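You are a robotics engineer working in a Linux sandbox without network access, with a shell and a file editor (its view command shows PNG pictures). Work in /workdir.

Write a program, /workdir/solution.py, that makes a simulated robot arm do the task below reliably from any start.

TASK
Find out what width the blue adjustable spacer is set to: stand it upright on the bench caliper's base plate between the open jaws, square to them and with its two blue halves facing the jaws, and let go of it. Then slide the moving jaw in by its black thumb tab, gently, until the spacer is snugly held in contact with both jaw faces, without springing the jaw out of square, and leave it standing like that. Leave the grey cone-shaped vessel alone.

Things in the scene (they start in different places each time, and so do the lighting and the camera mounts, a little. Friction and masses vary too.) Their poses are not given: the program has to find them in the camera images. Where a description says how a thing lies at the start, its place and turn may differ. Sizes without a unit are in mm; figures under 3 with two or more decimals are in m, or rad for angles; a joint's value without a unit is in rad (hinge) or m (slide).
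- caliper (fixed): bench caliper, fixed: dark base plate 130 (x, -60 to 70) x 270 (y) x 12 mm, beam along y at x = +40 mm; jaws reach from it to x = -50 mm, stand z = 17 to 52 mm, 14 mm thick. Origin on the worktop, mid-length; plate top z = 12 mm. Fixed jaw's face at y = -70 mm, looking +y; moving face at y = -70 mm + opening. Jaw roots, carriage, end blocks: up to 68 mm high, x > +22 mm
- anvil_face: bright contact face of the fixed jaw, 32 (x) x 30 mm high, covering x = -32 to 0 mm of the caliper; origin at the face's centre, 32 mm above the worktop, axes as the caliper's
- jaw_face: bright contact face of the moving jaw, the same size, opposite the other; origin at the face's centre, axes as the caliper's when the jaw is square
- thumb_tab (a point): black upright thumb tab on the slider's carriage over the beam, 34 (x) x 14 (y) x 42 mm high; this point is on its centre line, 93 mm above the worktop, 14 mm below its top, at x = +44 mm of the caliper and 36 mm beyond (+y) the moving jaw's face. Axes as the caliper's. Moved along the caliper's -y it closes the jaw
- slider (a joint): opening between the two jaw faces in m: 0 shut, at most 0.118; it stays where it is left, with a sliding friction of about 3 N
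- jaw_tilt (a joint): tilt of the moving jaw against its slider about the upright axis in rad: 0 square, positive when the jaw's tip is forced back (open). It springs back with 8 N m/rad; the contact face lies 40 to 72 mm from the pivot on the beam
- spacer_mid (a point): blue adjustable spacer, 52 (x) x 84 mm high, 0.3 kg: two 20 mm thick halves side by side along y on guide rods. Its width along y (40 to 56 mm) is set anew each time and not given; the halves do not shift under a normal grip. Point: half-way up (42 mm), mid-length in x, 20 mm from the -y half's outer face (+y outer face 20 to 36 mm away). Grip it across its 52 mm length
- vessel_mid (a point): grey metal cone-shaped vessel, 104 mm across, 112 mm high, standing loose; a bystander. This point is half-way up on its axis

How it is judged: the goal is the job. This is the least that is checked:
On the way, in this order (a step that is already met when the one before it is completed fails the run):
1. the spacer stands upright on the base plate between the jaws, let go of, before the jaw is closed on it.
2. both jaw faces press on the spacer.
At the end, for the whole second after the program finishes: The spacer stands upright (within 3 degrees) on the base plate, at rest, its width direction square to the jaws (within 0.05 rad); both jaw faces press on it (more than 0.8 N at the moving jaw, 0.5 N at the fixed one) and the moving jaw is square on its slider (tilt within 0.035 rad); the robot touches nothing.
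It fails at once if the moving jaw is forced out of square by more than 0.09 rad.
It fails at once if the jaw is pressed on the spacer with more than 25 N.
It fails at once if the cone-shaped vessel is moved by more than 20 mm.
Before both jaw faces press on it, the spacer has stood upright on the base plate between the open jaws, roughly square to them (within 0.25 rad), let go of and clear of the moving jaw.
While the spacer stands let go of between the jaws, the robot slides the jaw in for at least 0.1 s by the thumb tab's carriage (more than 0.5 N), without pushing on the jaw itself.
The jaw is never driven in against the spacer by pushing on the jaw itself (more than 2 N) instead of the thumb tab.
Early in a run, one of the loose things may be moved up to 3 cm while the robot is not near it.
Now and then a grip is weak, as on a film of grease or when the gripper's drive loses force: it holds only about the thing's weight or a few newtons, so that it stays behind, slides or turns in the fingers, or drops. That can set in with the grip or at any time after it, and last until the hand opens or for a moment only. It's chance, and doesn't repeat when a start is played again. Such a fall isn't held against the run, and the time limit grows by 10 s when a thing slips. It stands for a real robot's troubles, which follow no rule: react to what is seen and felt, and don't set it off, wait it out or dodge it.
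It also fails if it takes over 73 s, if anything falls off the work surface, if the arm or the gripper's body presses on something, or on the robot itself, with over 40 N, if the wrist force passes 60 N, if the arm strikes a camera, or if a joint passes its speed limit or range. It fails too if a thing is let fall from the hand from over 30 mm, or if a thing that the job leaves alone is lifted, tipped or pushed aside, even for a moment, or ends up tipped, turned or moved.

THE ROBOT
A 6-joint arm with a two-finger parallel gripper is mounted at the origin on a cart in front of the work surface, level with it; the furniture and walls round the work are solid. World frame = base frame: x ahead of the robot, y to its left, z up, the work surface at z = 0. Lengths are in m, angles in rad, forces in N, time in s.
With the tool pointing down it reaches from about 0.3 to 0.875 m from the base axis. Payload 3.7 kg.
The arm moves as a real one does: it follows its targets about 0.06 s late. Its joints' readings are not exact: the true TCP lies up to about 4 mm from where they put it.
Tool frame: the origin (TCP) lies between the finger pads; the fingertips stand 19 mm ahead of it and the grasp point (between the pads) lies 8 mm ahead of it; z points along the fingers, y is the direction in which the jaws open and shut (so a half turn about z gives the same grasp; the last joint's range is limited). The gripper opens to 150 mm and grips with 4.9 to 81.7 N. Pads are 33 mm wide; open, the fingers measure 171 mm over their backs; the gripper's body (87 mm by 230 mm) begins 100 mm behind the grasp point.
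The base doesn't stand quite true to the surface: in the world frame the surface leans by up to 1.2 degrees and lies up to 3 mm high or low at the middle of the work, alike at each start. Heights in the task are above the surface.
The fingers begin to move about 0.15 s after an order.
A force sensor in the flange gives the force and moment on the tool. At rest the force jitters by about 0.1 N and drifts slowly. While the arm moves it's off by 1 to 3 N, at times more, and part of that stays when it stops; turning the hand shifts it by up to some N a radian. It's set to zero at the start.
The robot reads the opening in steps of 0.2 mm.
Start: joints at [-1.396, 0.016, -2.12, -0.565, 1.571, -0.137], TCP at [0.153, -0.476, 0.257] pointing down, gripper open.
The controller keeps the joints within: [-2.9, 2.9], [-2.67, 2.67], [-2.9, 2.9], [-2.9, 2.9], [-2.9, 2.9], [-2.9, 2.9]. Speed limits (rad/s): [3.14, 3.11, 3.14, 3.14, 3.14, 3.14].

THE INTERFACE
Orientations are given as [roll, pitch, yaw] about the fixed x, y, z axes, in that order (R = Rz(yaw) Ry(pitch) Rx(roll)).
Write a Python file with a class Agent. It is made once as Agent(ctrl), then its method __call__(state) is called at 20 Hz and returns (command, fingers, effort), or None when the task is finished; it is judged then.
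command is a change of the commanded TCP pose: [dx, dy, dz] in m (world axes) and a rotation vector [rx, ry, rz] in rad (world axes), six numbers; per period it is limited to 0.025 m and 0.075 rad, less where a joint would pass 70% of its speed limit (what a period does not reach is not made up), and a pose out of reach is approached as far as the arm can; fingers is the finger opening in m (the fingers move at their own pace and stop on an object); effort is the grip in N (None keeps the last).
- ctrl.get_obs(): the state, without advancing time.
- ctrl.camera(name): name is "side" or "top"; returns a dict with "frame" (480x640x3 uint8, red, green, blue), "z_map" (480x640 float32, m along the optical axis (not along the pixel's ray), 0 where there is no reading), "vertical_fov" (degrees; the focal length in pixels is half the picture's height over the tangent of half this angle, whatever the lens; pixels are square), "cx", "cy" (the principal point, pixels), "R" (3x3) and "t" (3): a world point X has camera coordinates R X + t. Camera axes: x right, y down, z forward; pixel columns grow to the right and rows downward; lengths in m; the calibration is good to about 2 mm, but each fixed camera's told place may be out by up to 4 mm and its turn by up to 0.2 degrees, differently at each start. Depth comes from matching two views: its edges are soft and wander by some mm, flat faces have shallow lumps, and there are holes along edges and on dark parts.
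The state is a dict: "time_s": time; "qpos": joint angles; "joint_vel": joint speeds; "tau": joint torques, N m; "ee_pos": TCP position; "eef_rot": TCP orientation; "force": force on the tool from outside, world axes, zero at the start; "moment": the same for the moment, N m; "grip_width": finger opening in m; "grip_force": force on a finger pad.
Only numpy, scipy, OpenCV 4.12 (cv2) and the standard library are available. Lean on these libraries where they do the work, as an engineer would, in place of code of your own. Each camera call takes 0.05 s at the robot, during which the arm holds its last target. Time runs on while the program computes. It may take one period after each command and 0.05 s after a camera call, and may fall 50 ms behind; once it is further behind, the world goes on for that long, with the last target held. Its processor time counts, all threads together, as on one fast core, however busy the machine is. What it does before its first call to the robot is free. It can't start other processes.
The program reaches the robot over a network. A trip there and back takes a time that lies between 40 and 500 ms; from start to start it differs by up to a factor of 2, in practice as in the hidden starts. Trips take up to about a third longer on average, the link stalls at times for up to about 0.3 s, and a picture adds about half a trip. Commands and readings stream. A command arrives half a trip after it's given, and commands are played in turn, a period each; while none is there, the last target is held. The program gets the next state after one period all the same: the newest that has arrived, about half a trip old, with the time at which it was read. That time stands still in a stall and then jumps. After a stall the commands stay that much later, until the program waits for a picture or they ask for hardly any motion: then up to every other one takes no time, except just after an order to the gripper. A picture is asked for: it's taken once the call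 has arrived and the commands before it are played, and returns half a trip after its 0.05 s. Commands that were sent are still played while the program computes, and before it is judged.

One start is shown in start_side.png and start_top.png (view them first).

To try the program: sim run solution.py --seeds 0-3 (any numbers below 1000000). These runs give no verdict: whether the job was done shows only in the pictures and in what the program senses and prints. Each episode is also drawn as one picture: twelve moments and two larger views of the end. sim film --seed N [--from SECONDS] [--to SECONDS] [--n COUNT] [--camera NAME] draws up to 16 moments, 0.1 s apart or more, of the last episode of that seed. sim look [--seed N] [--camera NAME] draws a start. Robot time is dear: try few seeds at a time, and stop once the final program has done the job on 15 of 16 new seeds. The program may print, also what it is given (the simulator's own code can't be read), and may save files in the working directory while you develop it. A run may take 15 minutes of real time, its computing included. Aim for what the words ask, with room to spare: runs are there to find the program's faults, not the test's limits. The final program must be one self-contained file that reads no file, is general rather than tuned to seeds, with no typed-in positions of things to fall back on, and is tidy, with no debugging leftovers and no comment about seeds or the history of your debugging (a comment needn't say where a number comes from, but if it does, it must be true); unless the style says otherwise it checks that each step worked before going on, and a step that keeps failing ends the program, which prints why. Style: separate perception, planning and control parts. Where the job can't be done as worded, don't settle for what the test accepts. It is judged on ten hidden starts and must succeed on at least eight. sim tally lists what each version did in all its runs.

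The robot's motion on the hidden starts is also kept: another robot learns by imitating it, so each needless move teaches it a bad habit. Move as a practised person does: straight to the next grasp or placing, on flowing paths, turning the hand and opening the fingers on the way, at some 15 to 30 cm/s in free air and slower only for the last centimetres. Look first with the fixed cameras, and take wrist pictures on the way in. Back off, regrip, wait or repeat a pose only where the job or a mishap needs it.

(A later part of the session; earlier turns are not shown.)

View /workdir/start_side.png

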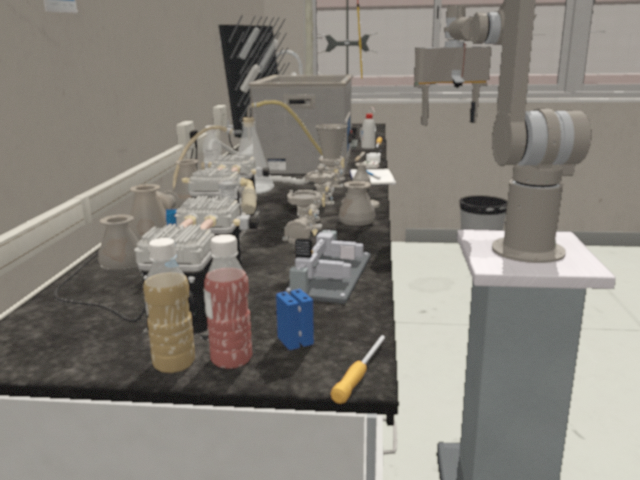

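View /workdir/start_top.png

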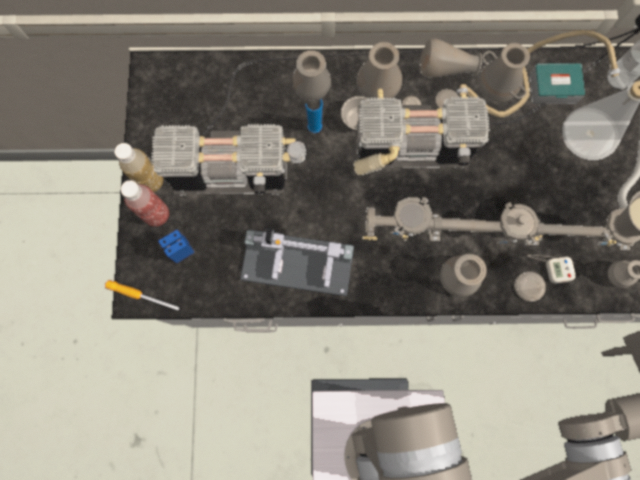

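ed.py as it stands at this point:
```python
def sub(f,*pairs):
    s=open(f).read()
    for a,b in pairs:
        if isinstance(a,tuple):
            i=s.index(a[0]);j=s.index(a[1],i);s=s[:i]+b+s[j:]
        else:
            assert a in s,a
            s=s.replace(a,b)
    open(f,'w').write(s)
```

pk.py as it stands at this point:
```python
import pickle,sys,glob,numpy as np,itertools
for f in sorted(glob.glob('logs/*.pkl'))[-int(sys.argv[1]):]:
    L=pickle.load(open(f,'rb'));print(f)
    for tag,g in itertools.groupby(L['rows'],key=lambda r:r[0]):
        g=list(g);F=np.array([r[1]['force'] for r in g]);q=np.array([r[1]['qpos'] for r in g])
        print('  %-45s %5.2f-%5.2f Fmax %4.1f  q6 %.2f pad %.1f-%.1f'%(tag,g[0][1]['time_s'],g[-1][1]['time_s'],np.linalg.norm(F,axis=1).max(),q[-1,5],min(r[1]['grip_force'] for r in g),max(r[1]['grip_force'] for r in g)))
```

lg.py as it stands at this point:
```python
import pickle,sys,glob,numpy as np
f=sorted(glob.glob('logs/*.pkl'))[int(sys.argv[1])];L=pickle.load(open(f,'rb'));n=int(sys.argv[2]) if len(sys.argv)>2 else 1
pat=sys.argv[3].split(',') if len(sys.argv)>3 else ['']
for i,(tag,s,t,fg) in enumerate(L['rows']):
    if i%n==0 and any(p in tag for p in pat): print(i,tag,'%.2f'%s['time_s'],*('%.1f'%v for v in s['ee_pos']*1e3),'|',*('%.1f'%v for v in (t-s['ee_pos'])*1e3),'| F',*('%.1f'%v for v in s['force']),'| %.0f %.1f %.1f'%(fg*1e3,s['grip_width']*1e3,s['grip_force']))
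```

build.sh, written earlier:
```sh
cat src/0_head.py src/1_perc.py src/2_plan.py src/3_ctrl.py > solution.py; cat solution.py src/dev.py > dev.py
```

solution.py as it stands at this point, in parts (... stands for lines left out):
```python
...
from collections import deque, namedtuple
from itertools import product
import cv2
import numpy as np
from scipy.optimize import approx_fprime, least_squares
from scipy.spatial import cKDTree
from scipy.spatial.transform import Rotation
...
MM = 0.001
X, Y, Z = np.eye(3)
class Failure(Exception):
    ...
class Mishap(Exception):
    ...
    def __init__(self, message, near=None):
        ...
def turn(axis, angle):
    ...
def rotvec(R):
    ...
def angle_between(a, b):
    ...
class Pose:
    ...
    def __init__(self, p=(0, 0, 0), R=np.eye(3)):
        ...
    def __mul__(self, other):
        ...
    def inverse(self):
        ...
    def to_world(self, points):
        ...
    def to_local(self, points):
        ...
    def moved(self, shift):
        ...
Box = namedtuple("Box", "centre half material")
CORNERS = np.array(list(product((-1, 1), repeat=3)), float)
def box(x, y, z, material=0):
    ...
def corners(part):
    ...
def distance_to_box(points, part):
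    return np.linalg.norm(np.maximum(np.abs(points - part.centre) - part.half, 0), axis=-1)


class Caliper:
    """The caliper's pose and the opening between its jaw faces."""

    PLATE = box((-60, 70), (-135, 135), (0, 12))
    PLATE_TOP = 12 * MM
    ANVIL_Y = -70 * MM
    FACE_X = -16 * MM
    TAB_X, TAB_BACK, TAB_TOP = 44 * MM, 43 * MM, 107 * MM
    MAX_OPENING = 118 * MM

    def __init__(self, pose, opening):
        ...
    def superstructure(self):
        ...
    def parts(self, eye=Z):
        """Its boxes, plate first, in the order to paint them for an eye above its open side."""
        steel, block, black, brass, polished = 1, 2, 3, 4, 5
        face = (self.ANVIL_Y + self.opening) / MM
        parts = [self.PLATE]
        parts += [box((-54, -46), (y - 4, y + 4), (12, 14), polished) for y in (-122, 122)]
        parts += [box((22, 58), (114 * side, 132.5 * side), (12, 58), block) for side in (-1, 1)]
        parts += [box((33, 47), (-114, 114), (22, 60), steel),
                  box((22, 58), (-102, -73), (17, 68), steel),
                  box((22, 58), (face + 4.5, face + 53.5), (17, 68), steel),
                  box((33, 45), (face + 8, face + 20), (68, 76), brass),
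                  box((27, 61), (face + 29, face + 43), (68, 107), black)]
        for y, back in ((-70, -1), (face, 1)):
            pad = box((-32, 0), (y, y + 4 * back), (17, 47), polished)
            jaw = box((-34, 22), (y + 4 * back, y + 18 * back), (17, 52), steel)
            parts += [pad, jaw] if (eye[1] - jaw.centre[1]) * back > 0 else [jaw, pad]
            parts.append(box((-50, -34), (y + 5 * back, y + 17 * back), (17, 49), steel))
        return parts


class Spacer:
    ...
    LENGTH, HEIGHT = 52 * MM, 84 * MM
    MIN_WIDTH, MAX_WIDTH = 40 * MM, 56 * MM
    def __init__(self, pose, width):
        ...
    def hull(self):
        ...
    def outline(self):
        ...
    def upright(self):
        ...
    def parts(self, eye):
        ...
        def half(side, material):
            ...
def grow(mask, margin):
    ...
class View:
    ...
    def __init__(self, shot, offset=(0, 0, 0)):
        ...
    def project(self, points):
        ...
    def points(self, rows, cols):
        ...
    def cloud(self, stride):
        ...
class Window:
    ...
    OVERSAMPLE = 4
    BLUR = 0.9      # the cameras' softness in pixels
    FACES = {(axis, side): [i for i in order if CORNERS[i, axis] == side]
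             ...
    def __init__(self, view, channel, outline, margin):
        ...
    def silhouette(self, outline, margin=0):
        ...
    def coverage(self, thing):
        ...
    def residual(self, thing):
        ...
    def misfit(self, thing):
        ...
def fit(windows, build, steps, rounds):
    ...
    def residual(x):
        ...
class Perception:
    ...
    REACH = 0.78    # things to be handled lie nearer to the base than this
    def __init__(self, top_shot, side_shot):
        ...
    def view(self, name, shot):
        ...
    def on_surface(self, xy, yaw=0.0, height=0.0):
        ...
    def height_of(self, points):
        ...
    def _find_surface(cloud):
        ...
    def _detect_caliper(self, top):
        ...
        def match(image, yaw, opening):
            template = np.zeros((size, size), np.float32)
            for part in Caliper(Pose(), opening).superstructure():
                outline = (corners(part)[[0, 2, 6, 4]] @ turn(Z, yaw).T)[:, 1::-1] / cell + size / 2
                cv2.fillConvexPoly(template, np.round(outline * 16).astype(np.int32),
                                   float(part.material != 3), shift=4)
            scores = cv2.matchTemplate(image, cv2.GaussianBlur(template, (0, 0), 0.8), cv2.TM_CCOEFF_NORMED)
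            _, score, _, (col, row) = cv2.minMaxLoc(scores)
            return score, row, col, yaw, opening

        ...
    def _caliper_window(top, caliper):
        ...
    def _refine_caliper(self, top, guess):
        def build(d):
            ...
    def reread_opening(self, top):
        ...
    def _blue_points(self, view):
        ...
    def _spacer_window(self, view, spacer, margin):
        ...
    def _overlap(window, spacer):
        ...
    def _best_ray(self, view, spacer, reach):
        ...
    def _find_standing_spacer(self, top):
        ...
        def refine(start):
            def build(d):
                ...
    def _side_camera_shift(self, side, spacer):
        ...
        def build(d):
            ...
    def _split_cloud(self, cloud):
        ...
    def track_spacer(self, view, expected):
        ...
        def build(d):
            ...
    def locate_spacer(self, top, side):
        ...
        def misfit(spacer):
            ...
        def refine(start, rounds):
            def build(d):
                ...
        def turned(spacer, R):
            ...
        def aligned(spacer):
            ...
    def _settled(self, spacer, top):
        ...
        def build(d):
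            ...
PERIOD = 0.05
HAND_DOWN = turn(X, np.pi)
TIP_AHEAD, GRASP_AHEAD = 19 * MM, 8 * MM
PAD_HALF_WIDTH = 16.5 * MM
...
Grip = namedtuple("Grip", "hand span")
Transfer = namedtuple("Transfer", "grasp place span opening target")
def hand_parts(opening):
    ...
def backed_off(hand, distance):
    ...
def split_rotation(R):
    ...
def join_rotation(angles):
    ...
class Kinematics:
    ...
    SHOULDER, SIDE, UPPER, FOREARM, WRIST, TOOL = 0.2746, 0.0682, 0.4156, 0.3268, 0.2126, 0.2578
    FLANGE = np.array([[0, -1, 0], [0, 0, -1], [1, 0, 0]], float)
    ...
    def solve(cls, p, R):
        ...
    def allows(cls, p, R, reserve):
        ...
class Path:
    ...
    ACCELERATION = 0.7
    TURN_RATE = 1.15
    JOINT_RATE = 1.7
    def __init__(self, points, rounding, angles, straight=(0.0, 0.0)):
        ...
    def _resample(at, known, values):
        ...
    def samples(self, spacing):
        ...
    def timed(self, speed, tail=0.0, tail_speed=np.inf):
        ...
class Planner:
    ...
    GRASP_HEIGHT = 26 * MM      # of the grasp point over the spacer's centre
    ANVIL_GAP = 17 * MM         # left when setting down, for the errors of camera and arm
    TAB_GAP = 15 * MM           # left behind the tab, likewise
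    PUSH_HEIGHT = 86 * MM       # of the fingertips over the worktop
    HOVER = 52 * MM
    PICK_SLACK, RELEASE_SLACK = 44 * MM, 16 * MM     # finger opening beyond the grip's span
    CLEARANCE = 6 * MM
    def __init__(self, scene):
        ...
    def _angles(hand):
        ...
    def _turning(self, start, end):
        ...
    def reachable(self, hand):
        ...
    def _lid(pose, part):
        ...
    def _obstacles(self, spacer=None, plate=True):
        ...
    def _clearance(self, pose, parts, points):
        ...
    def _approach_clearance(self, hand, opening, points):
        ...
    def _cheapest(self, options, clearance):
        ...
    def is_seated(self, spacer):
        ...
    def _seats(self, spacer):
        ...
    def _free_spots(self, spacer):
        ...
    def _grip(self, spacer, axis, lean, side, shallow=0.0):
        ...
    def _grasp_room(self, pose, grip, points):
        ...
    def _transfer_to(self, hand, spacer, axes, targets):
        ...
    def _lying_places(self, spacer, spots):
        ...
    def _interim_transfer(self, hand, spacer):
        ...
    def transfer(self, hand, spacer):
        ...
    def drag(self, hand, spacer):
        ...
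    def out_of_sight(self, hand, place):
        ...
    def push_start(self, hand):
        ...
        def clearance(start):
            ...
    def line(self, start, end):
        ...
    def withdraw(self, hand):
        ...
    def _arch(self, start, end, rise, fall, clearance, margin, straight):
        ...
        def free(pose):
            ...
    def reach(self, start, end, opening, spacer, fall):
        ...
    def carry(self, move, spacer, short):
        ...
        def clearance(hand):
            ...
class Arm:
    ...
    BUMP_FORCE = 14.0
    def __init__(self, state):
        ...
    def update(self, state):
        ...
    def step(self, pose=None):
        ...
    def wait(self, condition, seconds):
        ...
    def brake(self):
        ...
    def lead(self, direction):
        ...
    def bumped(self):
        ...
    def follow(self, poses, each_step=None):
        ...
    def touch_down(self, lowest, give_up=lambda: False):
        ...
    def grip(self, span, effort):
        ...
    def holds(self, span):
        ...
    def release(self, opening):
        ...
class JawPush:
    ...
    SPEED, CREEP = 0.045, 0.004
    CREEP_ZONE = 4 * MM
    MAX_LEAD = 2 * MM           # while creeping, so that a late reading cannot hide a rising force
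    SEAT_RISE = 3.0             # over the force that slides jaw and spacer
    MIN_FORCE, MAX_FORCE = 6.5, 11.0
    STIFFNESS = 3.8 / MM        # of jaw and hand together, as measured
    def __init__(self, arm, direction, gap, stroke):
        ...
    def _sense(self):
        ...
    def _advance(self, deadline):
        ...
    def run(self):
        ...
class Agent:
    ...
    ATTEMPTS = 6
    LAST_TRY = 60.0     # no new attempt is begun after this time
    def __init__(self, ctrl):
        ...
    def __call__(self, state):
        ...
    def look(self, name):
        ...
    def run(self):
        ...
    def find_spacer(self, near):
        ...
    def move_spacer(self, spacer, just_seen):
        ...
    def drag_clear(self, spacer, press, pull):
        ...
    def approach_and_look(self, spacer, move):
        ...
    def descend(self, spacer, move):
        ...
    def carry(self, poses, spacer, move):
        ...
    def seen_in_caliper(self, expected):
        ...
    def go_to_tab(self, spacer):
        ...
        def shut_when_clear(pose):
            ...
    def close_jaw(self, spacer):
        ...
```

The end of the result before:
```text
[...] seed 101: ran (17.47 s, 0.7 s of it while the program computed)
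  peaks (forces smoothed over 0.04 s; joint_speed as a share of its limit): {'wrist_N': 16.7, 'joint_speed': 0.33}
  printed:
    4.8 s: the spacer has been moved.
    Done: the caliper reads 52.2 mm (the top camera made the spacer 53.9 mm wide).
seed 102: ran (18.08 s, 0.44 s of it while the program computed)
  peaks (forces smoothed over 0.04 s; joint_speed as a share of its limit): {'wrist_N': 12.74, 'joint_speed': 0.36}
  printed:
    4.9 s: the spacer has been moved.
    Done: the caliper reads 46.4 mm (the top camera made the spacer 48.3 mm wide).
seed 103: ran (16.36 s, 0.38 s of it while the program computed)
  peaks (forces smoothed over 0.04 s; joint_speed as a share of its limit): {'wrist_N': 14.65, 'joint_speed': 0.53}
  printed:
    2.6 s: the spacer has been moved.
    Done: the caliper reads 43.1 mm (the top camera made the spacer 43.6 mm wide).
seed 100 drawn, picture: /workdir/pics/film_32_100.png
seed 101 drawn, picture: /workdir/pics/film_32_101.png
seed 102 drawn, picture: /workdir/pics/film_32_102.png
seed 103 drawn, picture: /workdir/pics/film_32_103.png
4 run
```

```bash
cd /workdir; wc -l src/*.py; grep -E "^\s*(def|class) " solution.py | sed 's/(.*//' | sort | uniq -c | awk '$1>1'; python3 - <<'E'
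import re,collections
s=open('solution.py').read();c=collections.Counter(re.findall(r'\w+',s))
print([n for n in set(re.findall(r'def (\w+)',s)+re.findall(r'\b[A-Z_]{3,}\b',s)) if c[n]==1])
E
cat > ends.py <<'E'
import sys,glob,cv2,numpy as np,os
I=[]
for s in sys.argv[1:]:
    a=cv2.imread(max(glob.glob(f'pics/film_*_{s}.png'),key=os.path.getmtime))
    b=cv2.resize(a[800:1010,780:1000],None,fx=2,fy=2,interpolation=cv2.INTER_CUBIC);cv2.putText(b,s,(5,25),0,.8,(0,255,255),2);I.append(b)
while len(I)%4:I.append(I[0]*0)
cv2.imwrite('a.png',np.vstack([np.hstack(I[i:i+4]) for i in range(0,len(I),4)]))
E
python3 ends.py 100 101 102 103; sim film --seed 102 --from 1 --to 16.5 --n 16 --camera side
```

View /workdir/a.png

```text
  164 src/0_head.py
  377 src/1_perc.py
  394 src/2_plan.py
  340 src/3_ctrl.py
   48 src/dev.py
 1323 total
      2             def build
      4         def build
      2         def clearance
      2         def refine
     12     def __init__
      2     def carry
      2     def parts
      2     def residual
      2     def run
['TM_CCORR', 'INTER_LINEAR', '__call__', 'TM_CCOEFF_NORMED', 'INTER_NEAREST', 'TAB_TOP', '__mul__', 'YZY']
picture: /workdir/pics/part_3_102.png
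```

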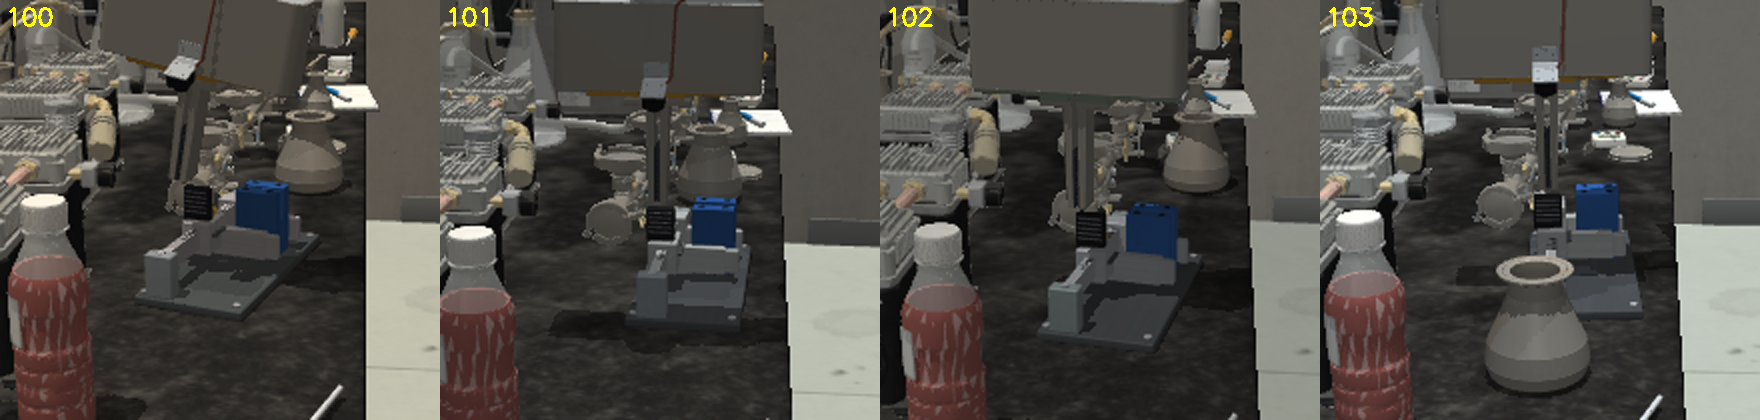

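```bash
cd /workdir; python3 - <<'E'
from ed import sub
sub('src/0_head.py',("TAB_X, TAB_BACK, TAB_TOP = 44 * MM, 43 * MM, 107 * MM","TAB_X, TAB_BACK = 44 * MM, 43 * MM      # the tab's back lies this far beyond the moving face"),
("    MAX_OPENING = 118 * MM\n","    MAX_OPENING = 118 * MM\n    MATERIALS = STEEL, BLOCK, BLACK, BRASS, POLISHED = 1, 2, 3, 4, 5\n"),
("steel, block, black, brass, polished = 1, 2, 3, 4, 5","steel, block, black, brass, polished = self.MATERIALS"))
sub('src/1_perc.py',("part.material != 3","part.material != Caliper.BLACK"))
E
sh build.sh; sim run solution.py --seeds 200-203 | grep -v drawn; sim run solution.py --seeds 204-207 | grep -v drawn
```

```text
seed 200: ran (18.03 s, 0.88 s of it while the program computed)
  peaks (forces smoothed over 0.04 s; joint_speed as a share of its limit): {'wrist_N': 11.47, 'joint_speed': 0.28}
  printed:
    5.1 s: the spacer has been moved.
    Done: the caliper reads 49.2 mm (the top camera made the spacer 49.4 mm wide).
seed 201: ran (17.62 s, 0.75 s of it while the program computed)
  peaks (forces smoothed over 0.04 s; joint_speed as a share of its limit): {'wrist_N': 15.93, 'joint_speed': 0.43}
  printed:
    5.1 s: the spacer has been moved.
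    Done: the caliper reads 48.9 mm (the top camera made the spacer 48.9 mm wide).
seed 202: ran (17.27 s, 0.35 s of it while the program computed)
  peaks (forces smoothed over 0.04 s; joint_speed as a share of its limit): {'wrist_N': 12.03, 'joint_speed': 0.48}
  printed:
    4.8 s: the spacer has been moved.
    Done: the caliper reads 48.2 mm (the top camera made the spacer 48.0 mm wide).
seed 203: ran (16.94 s, 0.84 s of it while the program computed)
  peaks (forces smoothed over 0.04 s; joint_speed as a share of its limit): {'wrist_N': 12.94, 'joint_speed': 0.39}
  printed:
    3.1 s: the spacer has been moved.
    Done: the caliper reads 52.5 mm (the top camera made the spacer 53.8 mm wide).
4 run
seed 204: ran (17.64 s, 0.61 s of it while the program computed)
  peaks (forces smoothed over 0.04 s; joint_speed as a share of its limit): {'wrist_N': 16.9, 'joint_speed': 0.3}
  printed:
    4.5 s: the spacer has been moved.
    Done: the caliper reads 41.4 mm (the top camera made the spacer 45.1 mm wide).
seed 205: ran (18.14 s, 0.47 s of it while the program computed)
  peaks (forces smoothed over 0.04 s; joint_speed as a share of its limit): {'wrist_N': 16.86, 'joint_speed': 0.53}
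  printed:
    4.6 s: the spacer has been moved.
    Done: the caliper reads 41.6 mm (the top camera made the spacer 43.7 mm wide).
seed 206: ran (16.86 s, 0.58 s of it while the program computed)
  peaks (forces smoothed over 0.04 s; joint_speed as a share of its limit): {'wrist_N': 14.07, 'joint_speed': 0.28}
  printed:
    4.6 s: the spacer has been moved.
    Done: the caliper reads 44.6 mm (the top camera made the spacer 44.0 mm wide).
seed 207: ran (15.64 s, 0.38 s of it while the program computed)
  peaks (forces smoothed over 0.04 s; joint_speed as a share of its limit): {'wrist_N': 14.62, 'joint_speed': 0.42}
  printed:
    2.5 s: the spacer has been moved.
    Done: the caliper reads 47.3 mm (the top camera made the spacer 48.2 mm wide).
4 run
```

```bash
cd /workdir; for s in 200 201 202 203 204 205 206 207; do t=4.2; [ $s = 203 -o $s = 207 ] && t=2.3; sim film --seed $s --from 0 --to $t --n 2 --camera side; done; python3 - <<'E'
import glob,cv2,numpy as np
for s in range(200,208):
    a=cv2.imread(glob.glob(f'pics/part_*_{s}.png')[0]);w=a.shape[1]//2;r=[]
    if s==200:print(a.shape)
    for b in(a[:,:w],a[:,w:]):
        m=cv2.inRange(cv2.cvtColor(b,cv2.COLOR_BGR2HSV),(105,120,30),(115,255,255));n,l,st,c=cv2.connectedComponentsWithStats(cv2.dilate(m,np.ones((5,5))))
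        r.append(st[1+st[1:,4].argmax()].tolist() if n>1 else None)
    print(s,r)
E
```

```text
picture: /workdir/pics/part_4_200.png
picture: /workdir/pics/part_5_201.png
picture: /workdir/pics/part_6_202.png
picture: /workdir/pics/part_7_203.png
picture: /workdir/pics/part_8_204.png
picture: /workdir/pics/part_9_205.png
picture: /workdir/pics/part_10_206.png
picture: /workdir/pics/part_11_207.png
(450, 1200, 3)
200 [[278, 290, 34, 58, 1905], [277, 297, 35, 59, 2012]]
201 [[320, 262, 40, 57, 1956], [320, 262, 40, 57, 1961]]
202 [[223, 277, 41, 60, 2123], [230, 280, 41, 61, 2176]]
203 [[333, 181, 25, 35, 812], [327, 181, 24, 35, 807]]
204 [[282, 262, 31, 50, 1471], [276, 258, 30, 49, 1415]]
205 [[237, 253, 36, 51, 1651], [239, 256, 37, 52, 1703]]
206 [[292, 261, 36, 53, 1694], [282, 261, 37, 54, 1709]]
207 [[314, 181, 25, 35, 806], [312, 180, 26, 34, 794]]
```

```bash
cd /workdir; sim film --seed 201 --from 2.5 --to 5.5 --n 16 --camera side;  sim film --seed 207 --from 0.9 --to 3.9 --n 16 --camera side; python3 - <<'E'
import glob,cv2,numpy as np,os
for s in (201,207):
    a=cv2.imread(max(glob.glob(f'pics/part_*_{s}.png'),key=os.path.getmtime));h,w=a.shape[0]//4,a.shape[1]//4;r=[]
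    for i in range(16):
        b=a[i//4*h:i//4*h+h,i%4*w:i%4*w+w];m=cv2.inRange(cv2.cvtColor(b,cv2.COLOR_BGR2HSV),(105,120,30),(115,255,255));m[:int(h*.37)]=0;y,x=np.nonzero(m);r.append('%.1f,%.1f'%(x.mean(),y.mean()))
    print(s,a.shape,r)
    if s==201: cv2.imwrite('a.png',a)
E
```

View /workdir/a.png

```text
picture: /workdir/pics/part_12_201.png
picture: /workdir/pics/part_13_207.png
201 (900, 1200, 3) ['169.5,144.8', '169.5,144.8', '169.5,144.8', '169.5,144.8', '169.5,144.8', '169.5,144.8', '169.5,144.8', '169.5,144.8', '169.5,144.8', '169.5,144.8', '169.5,144.8', '172.2,142.7', '172.1,142.8', '172.0,143.0', '172.0,143.0', '172.1,142.9']
207 (900, 1200, 3) ['162.6,98.8', '162.6,98.8', '162.6,98.8', '162.6,98.7', '162.6,98.7', '162.6,98.7', '161.9,98.2', '161.9,98.2', '161.9,98.2', '161.9,98.2', '161.9,98.2', '161.9,98.2', '162.1,98.5', '162.3,98.4', '162.4,98.6', '162.3,99.0']
```

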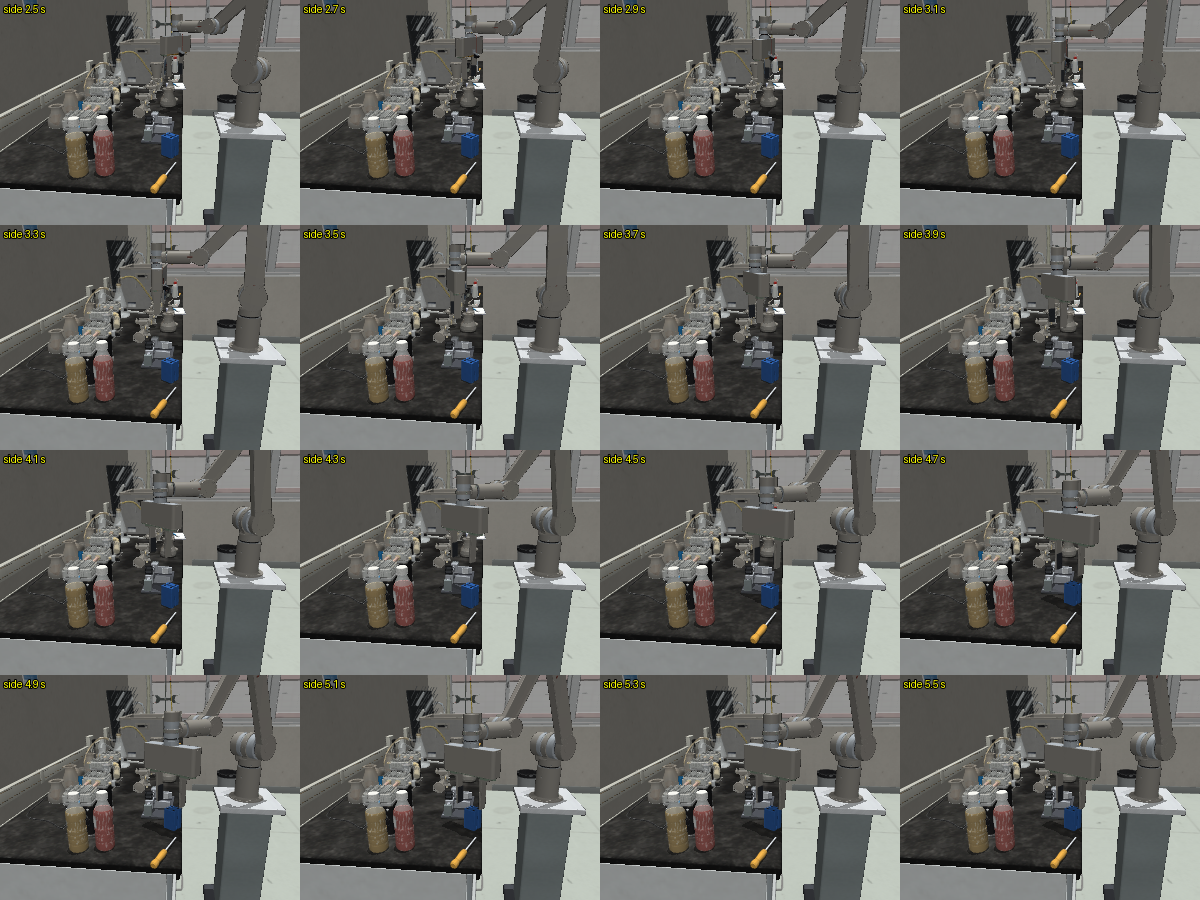

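```bash
cd /workdir; sim run solution.py --seeds 208-211 | grep -v drawn; sim run solution.py --seeds 212-215 | grep -v drawn; python3 ends.py $(seq 200 215); sim tally | tail -5
```

View /workdir/a.png

```text
seed 208: ran (18.04 s, 0.54 s of it while the program computed)
  peaks (forces smoothed over 0.04 s; joint_speed as a share of its limit): {'wrist_N': 15.1, 'joint_speed': 0.53}
  printed:
    Done: the caliper reads 46.8 mm (the top camera made the spacer 52.6 mm wide).
seed 209: ran (17.91 s, 1.15 s of it while the program computed)
  peaks (forces smoothed over 0.04 s; joint_speed as a share of its limit): {'wrist_N': 12.68, 'joint_speed': 0.27}
  printed:
    5.1 s: the spacer has been moved.
    Done: the caliper reads 50.9 mm (the top camera made the spacer 52.2 mm wide).
seed 210: ran (14.84 s, 0.8 s of it while the program computed)
  peaks (forces smoothed over 0.04 s; joint_speed as a share of its limit): {'wrist_N': 31.2, 'joint_speed': 0.29}
  printed:
    2.8 s: the spacer has been moved.
    Done: the caliper reads 48.4 mm (the top camera made the spacer 49.7 mm wide).
seed 211: ran (16.19 s, 0.94 s of it while the program computed)
  peaks (forces smoothed over 0.04 s; joint_speed as a share of its limit): {'wrist_N': 19.61, 'joint_speed': 0.35}
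  printed:
    3.3 s: the spacer has been moved.
    Done: the caliper reads 54.0 mm (the top camera made the spacer 54.9 mm wide).
4 run
seed 212: ran (14.53 s, 0.27 s of it while the program computed)
  peaks (forces smoothed over 0.04 s; joint_speed as a share of its limit): {'wrist_N': 11.84, 'joint_speed': 0.5}
  printed:
    Done: the caliper reads 43.6 mm (the top camera made the spacer 44.1 mm wide).
seed 213: ran (16.22 s, 0.32 s of it while the program computed)
  peaks (forces smoothed over 0.04 s; joint_speed as a share of its limit): {'wrist_N': 11.52, 'joint_speed': 0.42}
  printed:
    4.3 s: the spacer has been moved.
    Done: the caliper reads 53.5 mm (the top camera made the spacer 53.1 mm wide).
seed 214: ran (18.72 s, 0.73 s of it while the program computed)
  peaks (forces smoothed over 0.04 s; joint_speed as a share of its limit): {'wrist_N': 10.63, 'joint_speed': 0.38}
  printed:
    5.0 s: the spacer has been moved.
    Done: the caliper reads 51.5 mm (the top camera made the spacer 52.7 mm wide).
seed 215: ran (2.07 s, 0.38 s of it while the program computed)
  peaks (forces smoothed over 0.04 s; joint_speed as a share of its limit): {'wrist_N': 0.03, 'joint_speed': 0.0}
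  printed:
    Stopped: there is no free path for the hand.
4 run
version 13, dev.py: 1 runs, on seeds 14; peak wrist force 10 N, highest fall 0 mm, largest shift of a thing to be left alone 0 mm
version 14, dC.py: 1 runs, on seeds 13; peak wrist force 25 N, highest fall 27 mm, largest shift of a thing to be left alone 0 mm
version 15, dD.py: 1 runs, on seeds 17; peak wrist force 15 N, highest fall 13 mm, largest shift of a thing to be left alone 0 mm
version 16, solution.py: 4 runs, on seeds 100-103; peak wrist force 17 N, highest fall 0 mm, largest shift of a thing to be left alone 0 mm
version 17, solution.py as it stands: 16 runs, on seeds 200-215; peak wrist force 31 N, highest fall 2 mm, largest shift of a thing to be left alone 0 mm
Traceback (most recent call last):
  File "/workdir/ends.py", line 4, in <module>
    a=cv2.imread(max(glob.glob(f'pics/film_*_{s}.png'),key=os.path.getmtime))
                 ~~~^^^^^^^^^^^^^^^^^^^^^^^^^^^^^^^^^^^^^^^^^^^^^^^^^^^^^^^^
ValueError: max() iterable argument is empty
```

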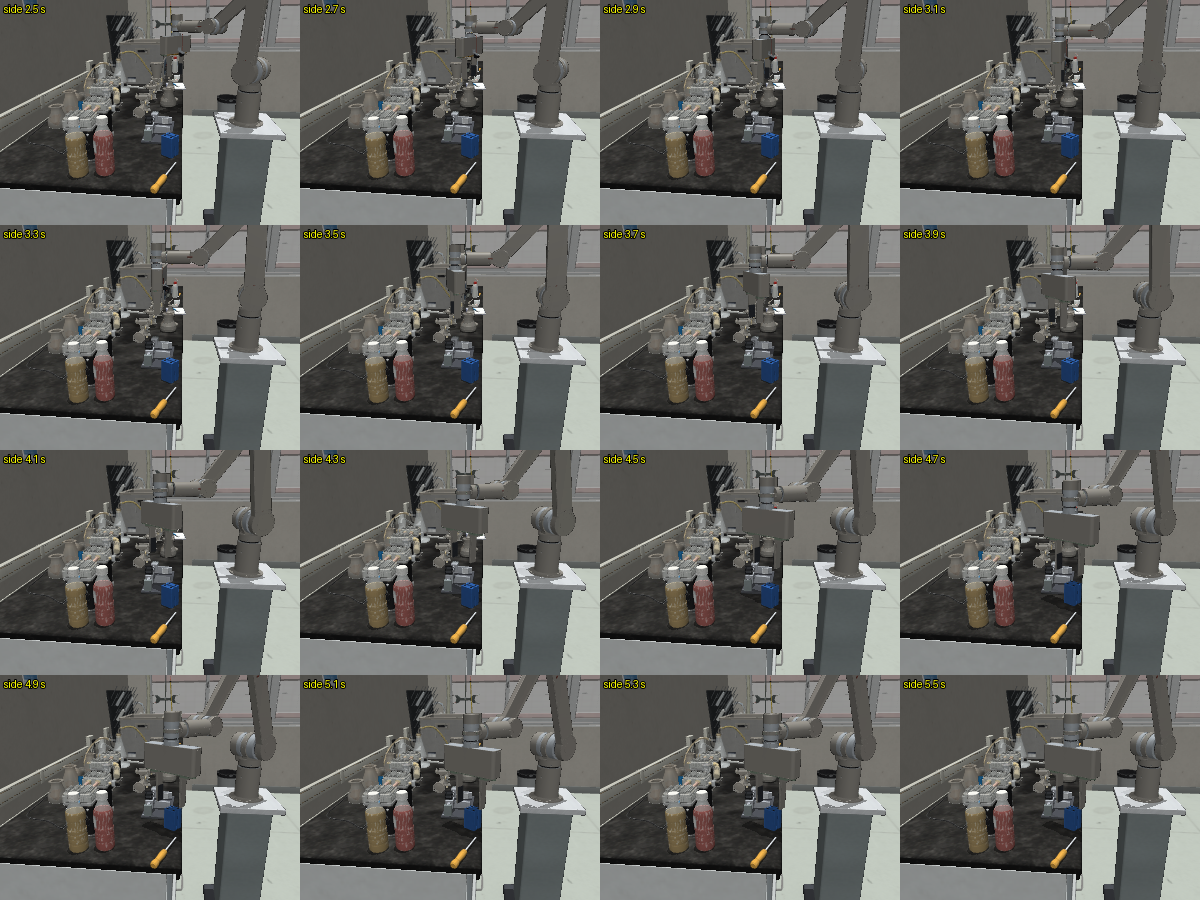

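```bash
cd /workdir; ls pics | grep -E "film.*_2[01][0-9]"; sed -i 's/^AFTER=True/AFTER=False/' src/dev.py; sh build.sh; sim run dev.py --seeds 215-215 | grep -v drawn;  sim run dev.py --seeds 208-208| grep -v drawn; sim run dev.py --seeds 210-210| grep -v drawn; python3 pk.py 1; python3 lg.py -2 1 _advance | head -24
```

```text
film_36_200.png
film_36_201.png
film_36_202.png
film_36_203.png
film_40_204.png
film_40_205.png
film_40_206.png
film_40_207.png
film_44_208.png
film_44_209.png
film_44_210.png
film_44_211.png
film_48_212.png
film_48_213.png
film_48_214.png
seed 215: ran (2.09 s, 0.39 s of it while the program computed)
  peaks (forces smoothed over 0.04 s; joint_speed as a share of its limit): {'wrist_N': 0.03, 'joint_speed': 0.0}
  printed:
    Stopped: there is no free path for the hand.
    /workdir/logs/1799221014380.pkl
1 run
seed 208: ran (16.86 s, 0.34 s of it while the program computed)
  peaks (forces smoothed over 0.04 s; joint_speed as a share of its limit): {'wrist_N': 17.77, 'joint_speed': 0.53}
  printed:
      track [ 0.1  0.9 -0. ] 0.0 1.0
      track [ 0.1 -0.7  0. ] 0.0 0.99
      push touch 17.2 stroke 56.5/55.4 sliding 4.3 peak 9.8 pad 4.4
      track [-0.4 -0.9  0. ] 0.0 1.0
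    Done: the caliper reads 51.5 mm (the top camera made the spacer 52.6 mm wide).
    /workdir/logs/1799221022076.pkl
1 run
seed 210: ran (15.42 s, 0.6 s of it while the program computed)
  peaks (forces smoothed over 0.04 s; joint_speed as a share of its limit): {'wrist_N': 10.67, 'joint_speed': 0.29}
  printed:
      track [-0.2  5.7 -0.1] 0.0 1.0
    2.8 s: the spacer has been moved.
      track [-1.5 -6.7  0.1] 0.0 0.98
      push touch 8.6 stroke 44.2/42.5 sliding 4.1 peak 8.7 pad 4.2
      track [-1.  -1.4  0. ] 0.0 0.98
    Done: the caliper reads 48.1 mm (the top camera made the spacer 49.7 mm wide).
    /workdir/logs/1799221070863.pkl
1 run
logs/1799221070863.pkl
  move_spacer/approach_and_look/follow           0.00- 2.40 Fmax  2.6  q6 0.79 pad 0.0-0.0
  move_spacer/descend/follow                     2.45- 3.50 Fmax  2.1  q6 0.84 pad 0.0-0.0
                                                 3.55- 3.55 Fmax  1.3  q6 0.84 pad 0.0-0.0
  move_spacer/grip/wait                          3.60- 4.05 Fmax  1.0  q6 0.84 pad 0.0-0.0
  move_spacer/carry                              4.10- 7.25 Fmax  4.9  q6 2.01 pad 15.0-15.0
  move_spacer/touch_down                         7.30- 7.85 Fmax  3.6  q6 2.01 pad 15.0-15.0
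  move_spacer/release/wait                       7.90- 8.15 Fmax 11.9  q6 2.01 pad 0.0-15.0
  go_to_tab/follow                               8.20- 9.40 Fmax  2.5  q6 2.15 pad 0.0-0.0
  close_jaw/_r/run/_advance                      9.45-12.91 Fmax  7.5  q6 2.08 pad 0.0-3.4
  close_jaw/_r/run                              12.96-13.11 Fmax  9.1  q6 2.08 pad 3.7-4.2
  close_jaw/follow                              13.16-13.81 Fmax  9.2  q6 2.10 pad 0.0-4.2
                                                13.86-13.86 Fmax  1.5  q6 2.10 pad 0.0-0.0
185 close_jaw/_r/run/_advance 10.19 465.4 393.1 112.1 | 0.4 0.0 -10.6 | F -1.5 0.1 1.5 | 0 0.4 0.0
186 close_jaw/_r/run/_advance 10.48 465.6 393.4 101.3 | 0.2 -1.7 0.3 | F -0.7 0.2 0.8 | 0 0.4 0.0
187 close_jaw/_r/run/_advance 10.53 465.6 393.4 101.3 | 0.1 -4.0 0.2 | F -0.7 0.2 0.7 | 0 0.4 0.0
188 close_jaw/_r/run/_advance 10.53 465.6 393.4 101.3 | -0.0 -6.2 0.3 | F -0.7 0.2 0.7 | 0 0.4 0.0
189 close_jaw/_r/run/_advance 10.53 465.6 393.4 101.3 | -0.1 -8.4 0.3 | F -0.7 0.2 0.7 | 0 0.4 0.0
190 close_jaw/_r/run/_advance 10.53 465.6 393.4 101.3 | -0.3 -10.7 0.3 | F -0.7 0.2 0.7 | 0 0.4 0.0
191 close_jaw/_r/run/_advance 10.53 465.6 393.4 101.3 | -0.4 -12.9 0.3 | F -0.7 0.2 0.7 | 0 0.4 0.0
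192 close_jaw/_r/run/_advance 10.78 465.5 391.9 102.0 | -0.5 -13.7 -0.3 | F -0.8 0.2 0.3 | 0 0.4 0.0
193 close_jaw/_r/run/_advance 10.83 465.6 391.8 102.0 | -0.7 -15.8 -0.3 | F -0.8 0.7 0.7 | 0 0.4 0.0
194 close_jaw/_r/run/_advance 10.88 465.7 390.6 102.1 | -0.9 -16.9 -0.3 | F -0.9 1.2 0.1 | 0 0.4 0.0
195 close_jaw/_r/run/_advance 10.93 465.6 388.6 102.0 | -0.9 -17.2 -0.2 | F -0.9 0.5 -0.1 | 0 0.4 0.0
196 close_jaw/_r/run/_advance 10.98 465.2 385.5 101.8 | -0.7 -16.3 0.0 | F -0.5 0.8 0.2 | 0 0.4 0.0
197 close_jaw/_r/run/_advance 11.03 465.1 382.9 101.7 | -0.6 -16.0 0.1 | F -1.0 1.0 0.8 | 0 0.4 0.0
198 close_jaw/_r/run/_advance 11.07 465.0 381.3 101.8 | -0.7 -16.6 0.1 | F -0.9 0.8 0.7 | 0 0.4 0.0
199 close_jaw/_r/run/_advance 11.07 465.0 381.3 101.8 | -0.8 -18.9 0.1 | F -0.9 0.8 0.7 | 0 0.4 0.0
200 close_jaw/_r/run/_advance 11.07 465.0 381.3 101.8 | -0.9 -21.1 0.1 | F -0.9 0.8 0.7 | 0 0.4 0.0
201 close_jaw/_r/run/_advance 11.07 465.0 381.3 101.8 | -1.0 -23.4 0.1 | F -0.9 0.8 0.7 | 0 0.4 0.0
202 close_jaw/_r/run/_advance 11.28 464.6 372.1 102.1 | -0.8 -16.4 -0.1 | F 0.3 4.0 -1.7 | 0 0.4 1.6
203 close_jaw/_r/run/_advance 11.32 464.5 370.2 102.1 | -0.8 -16.8 -0.1 | F 0.2 3.2 -1.6 | 0 0.4 1.6
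204 close_jaw/_r/run/_advance 11.38 464.5 368.7 102.1 | -0.9 -17.5 -0.1 | F 0.5 3.8 -2.0 | 0 0.4 1.6
205 close_jaw/_r/run/_advance 11.43 464.4 367.5 102.1 | -0.9 -18.5 -0.1 | F -1.0 4.3 -1.2 | 0 0.4 1.7
206 close_jaw/_r/run/_advance 11.48 464.3 365.5 102.1 | -0.9 -18.8 -0.1 | F -0.1 4.2 -0.5 | 0 0.4 1.7
207 close_jaw/_r/run/_advance 11.53 464.1 363.2 102.1 | -0.9 -18.7 -0.1 | F -0.5 4.2 -1.8 | 0 0.4 1.7
208 close_jaw/_r/run/_advance 11.57 464.0 361.2 102.1 | -0.9 -18.9 -0.1 | F -0.1 4.2 -1.8 | 0 0.4 1.6
```

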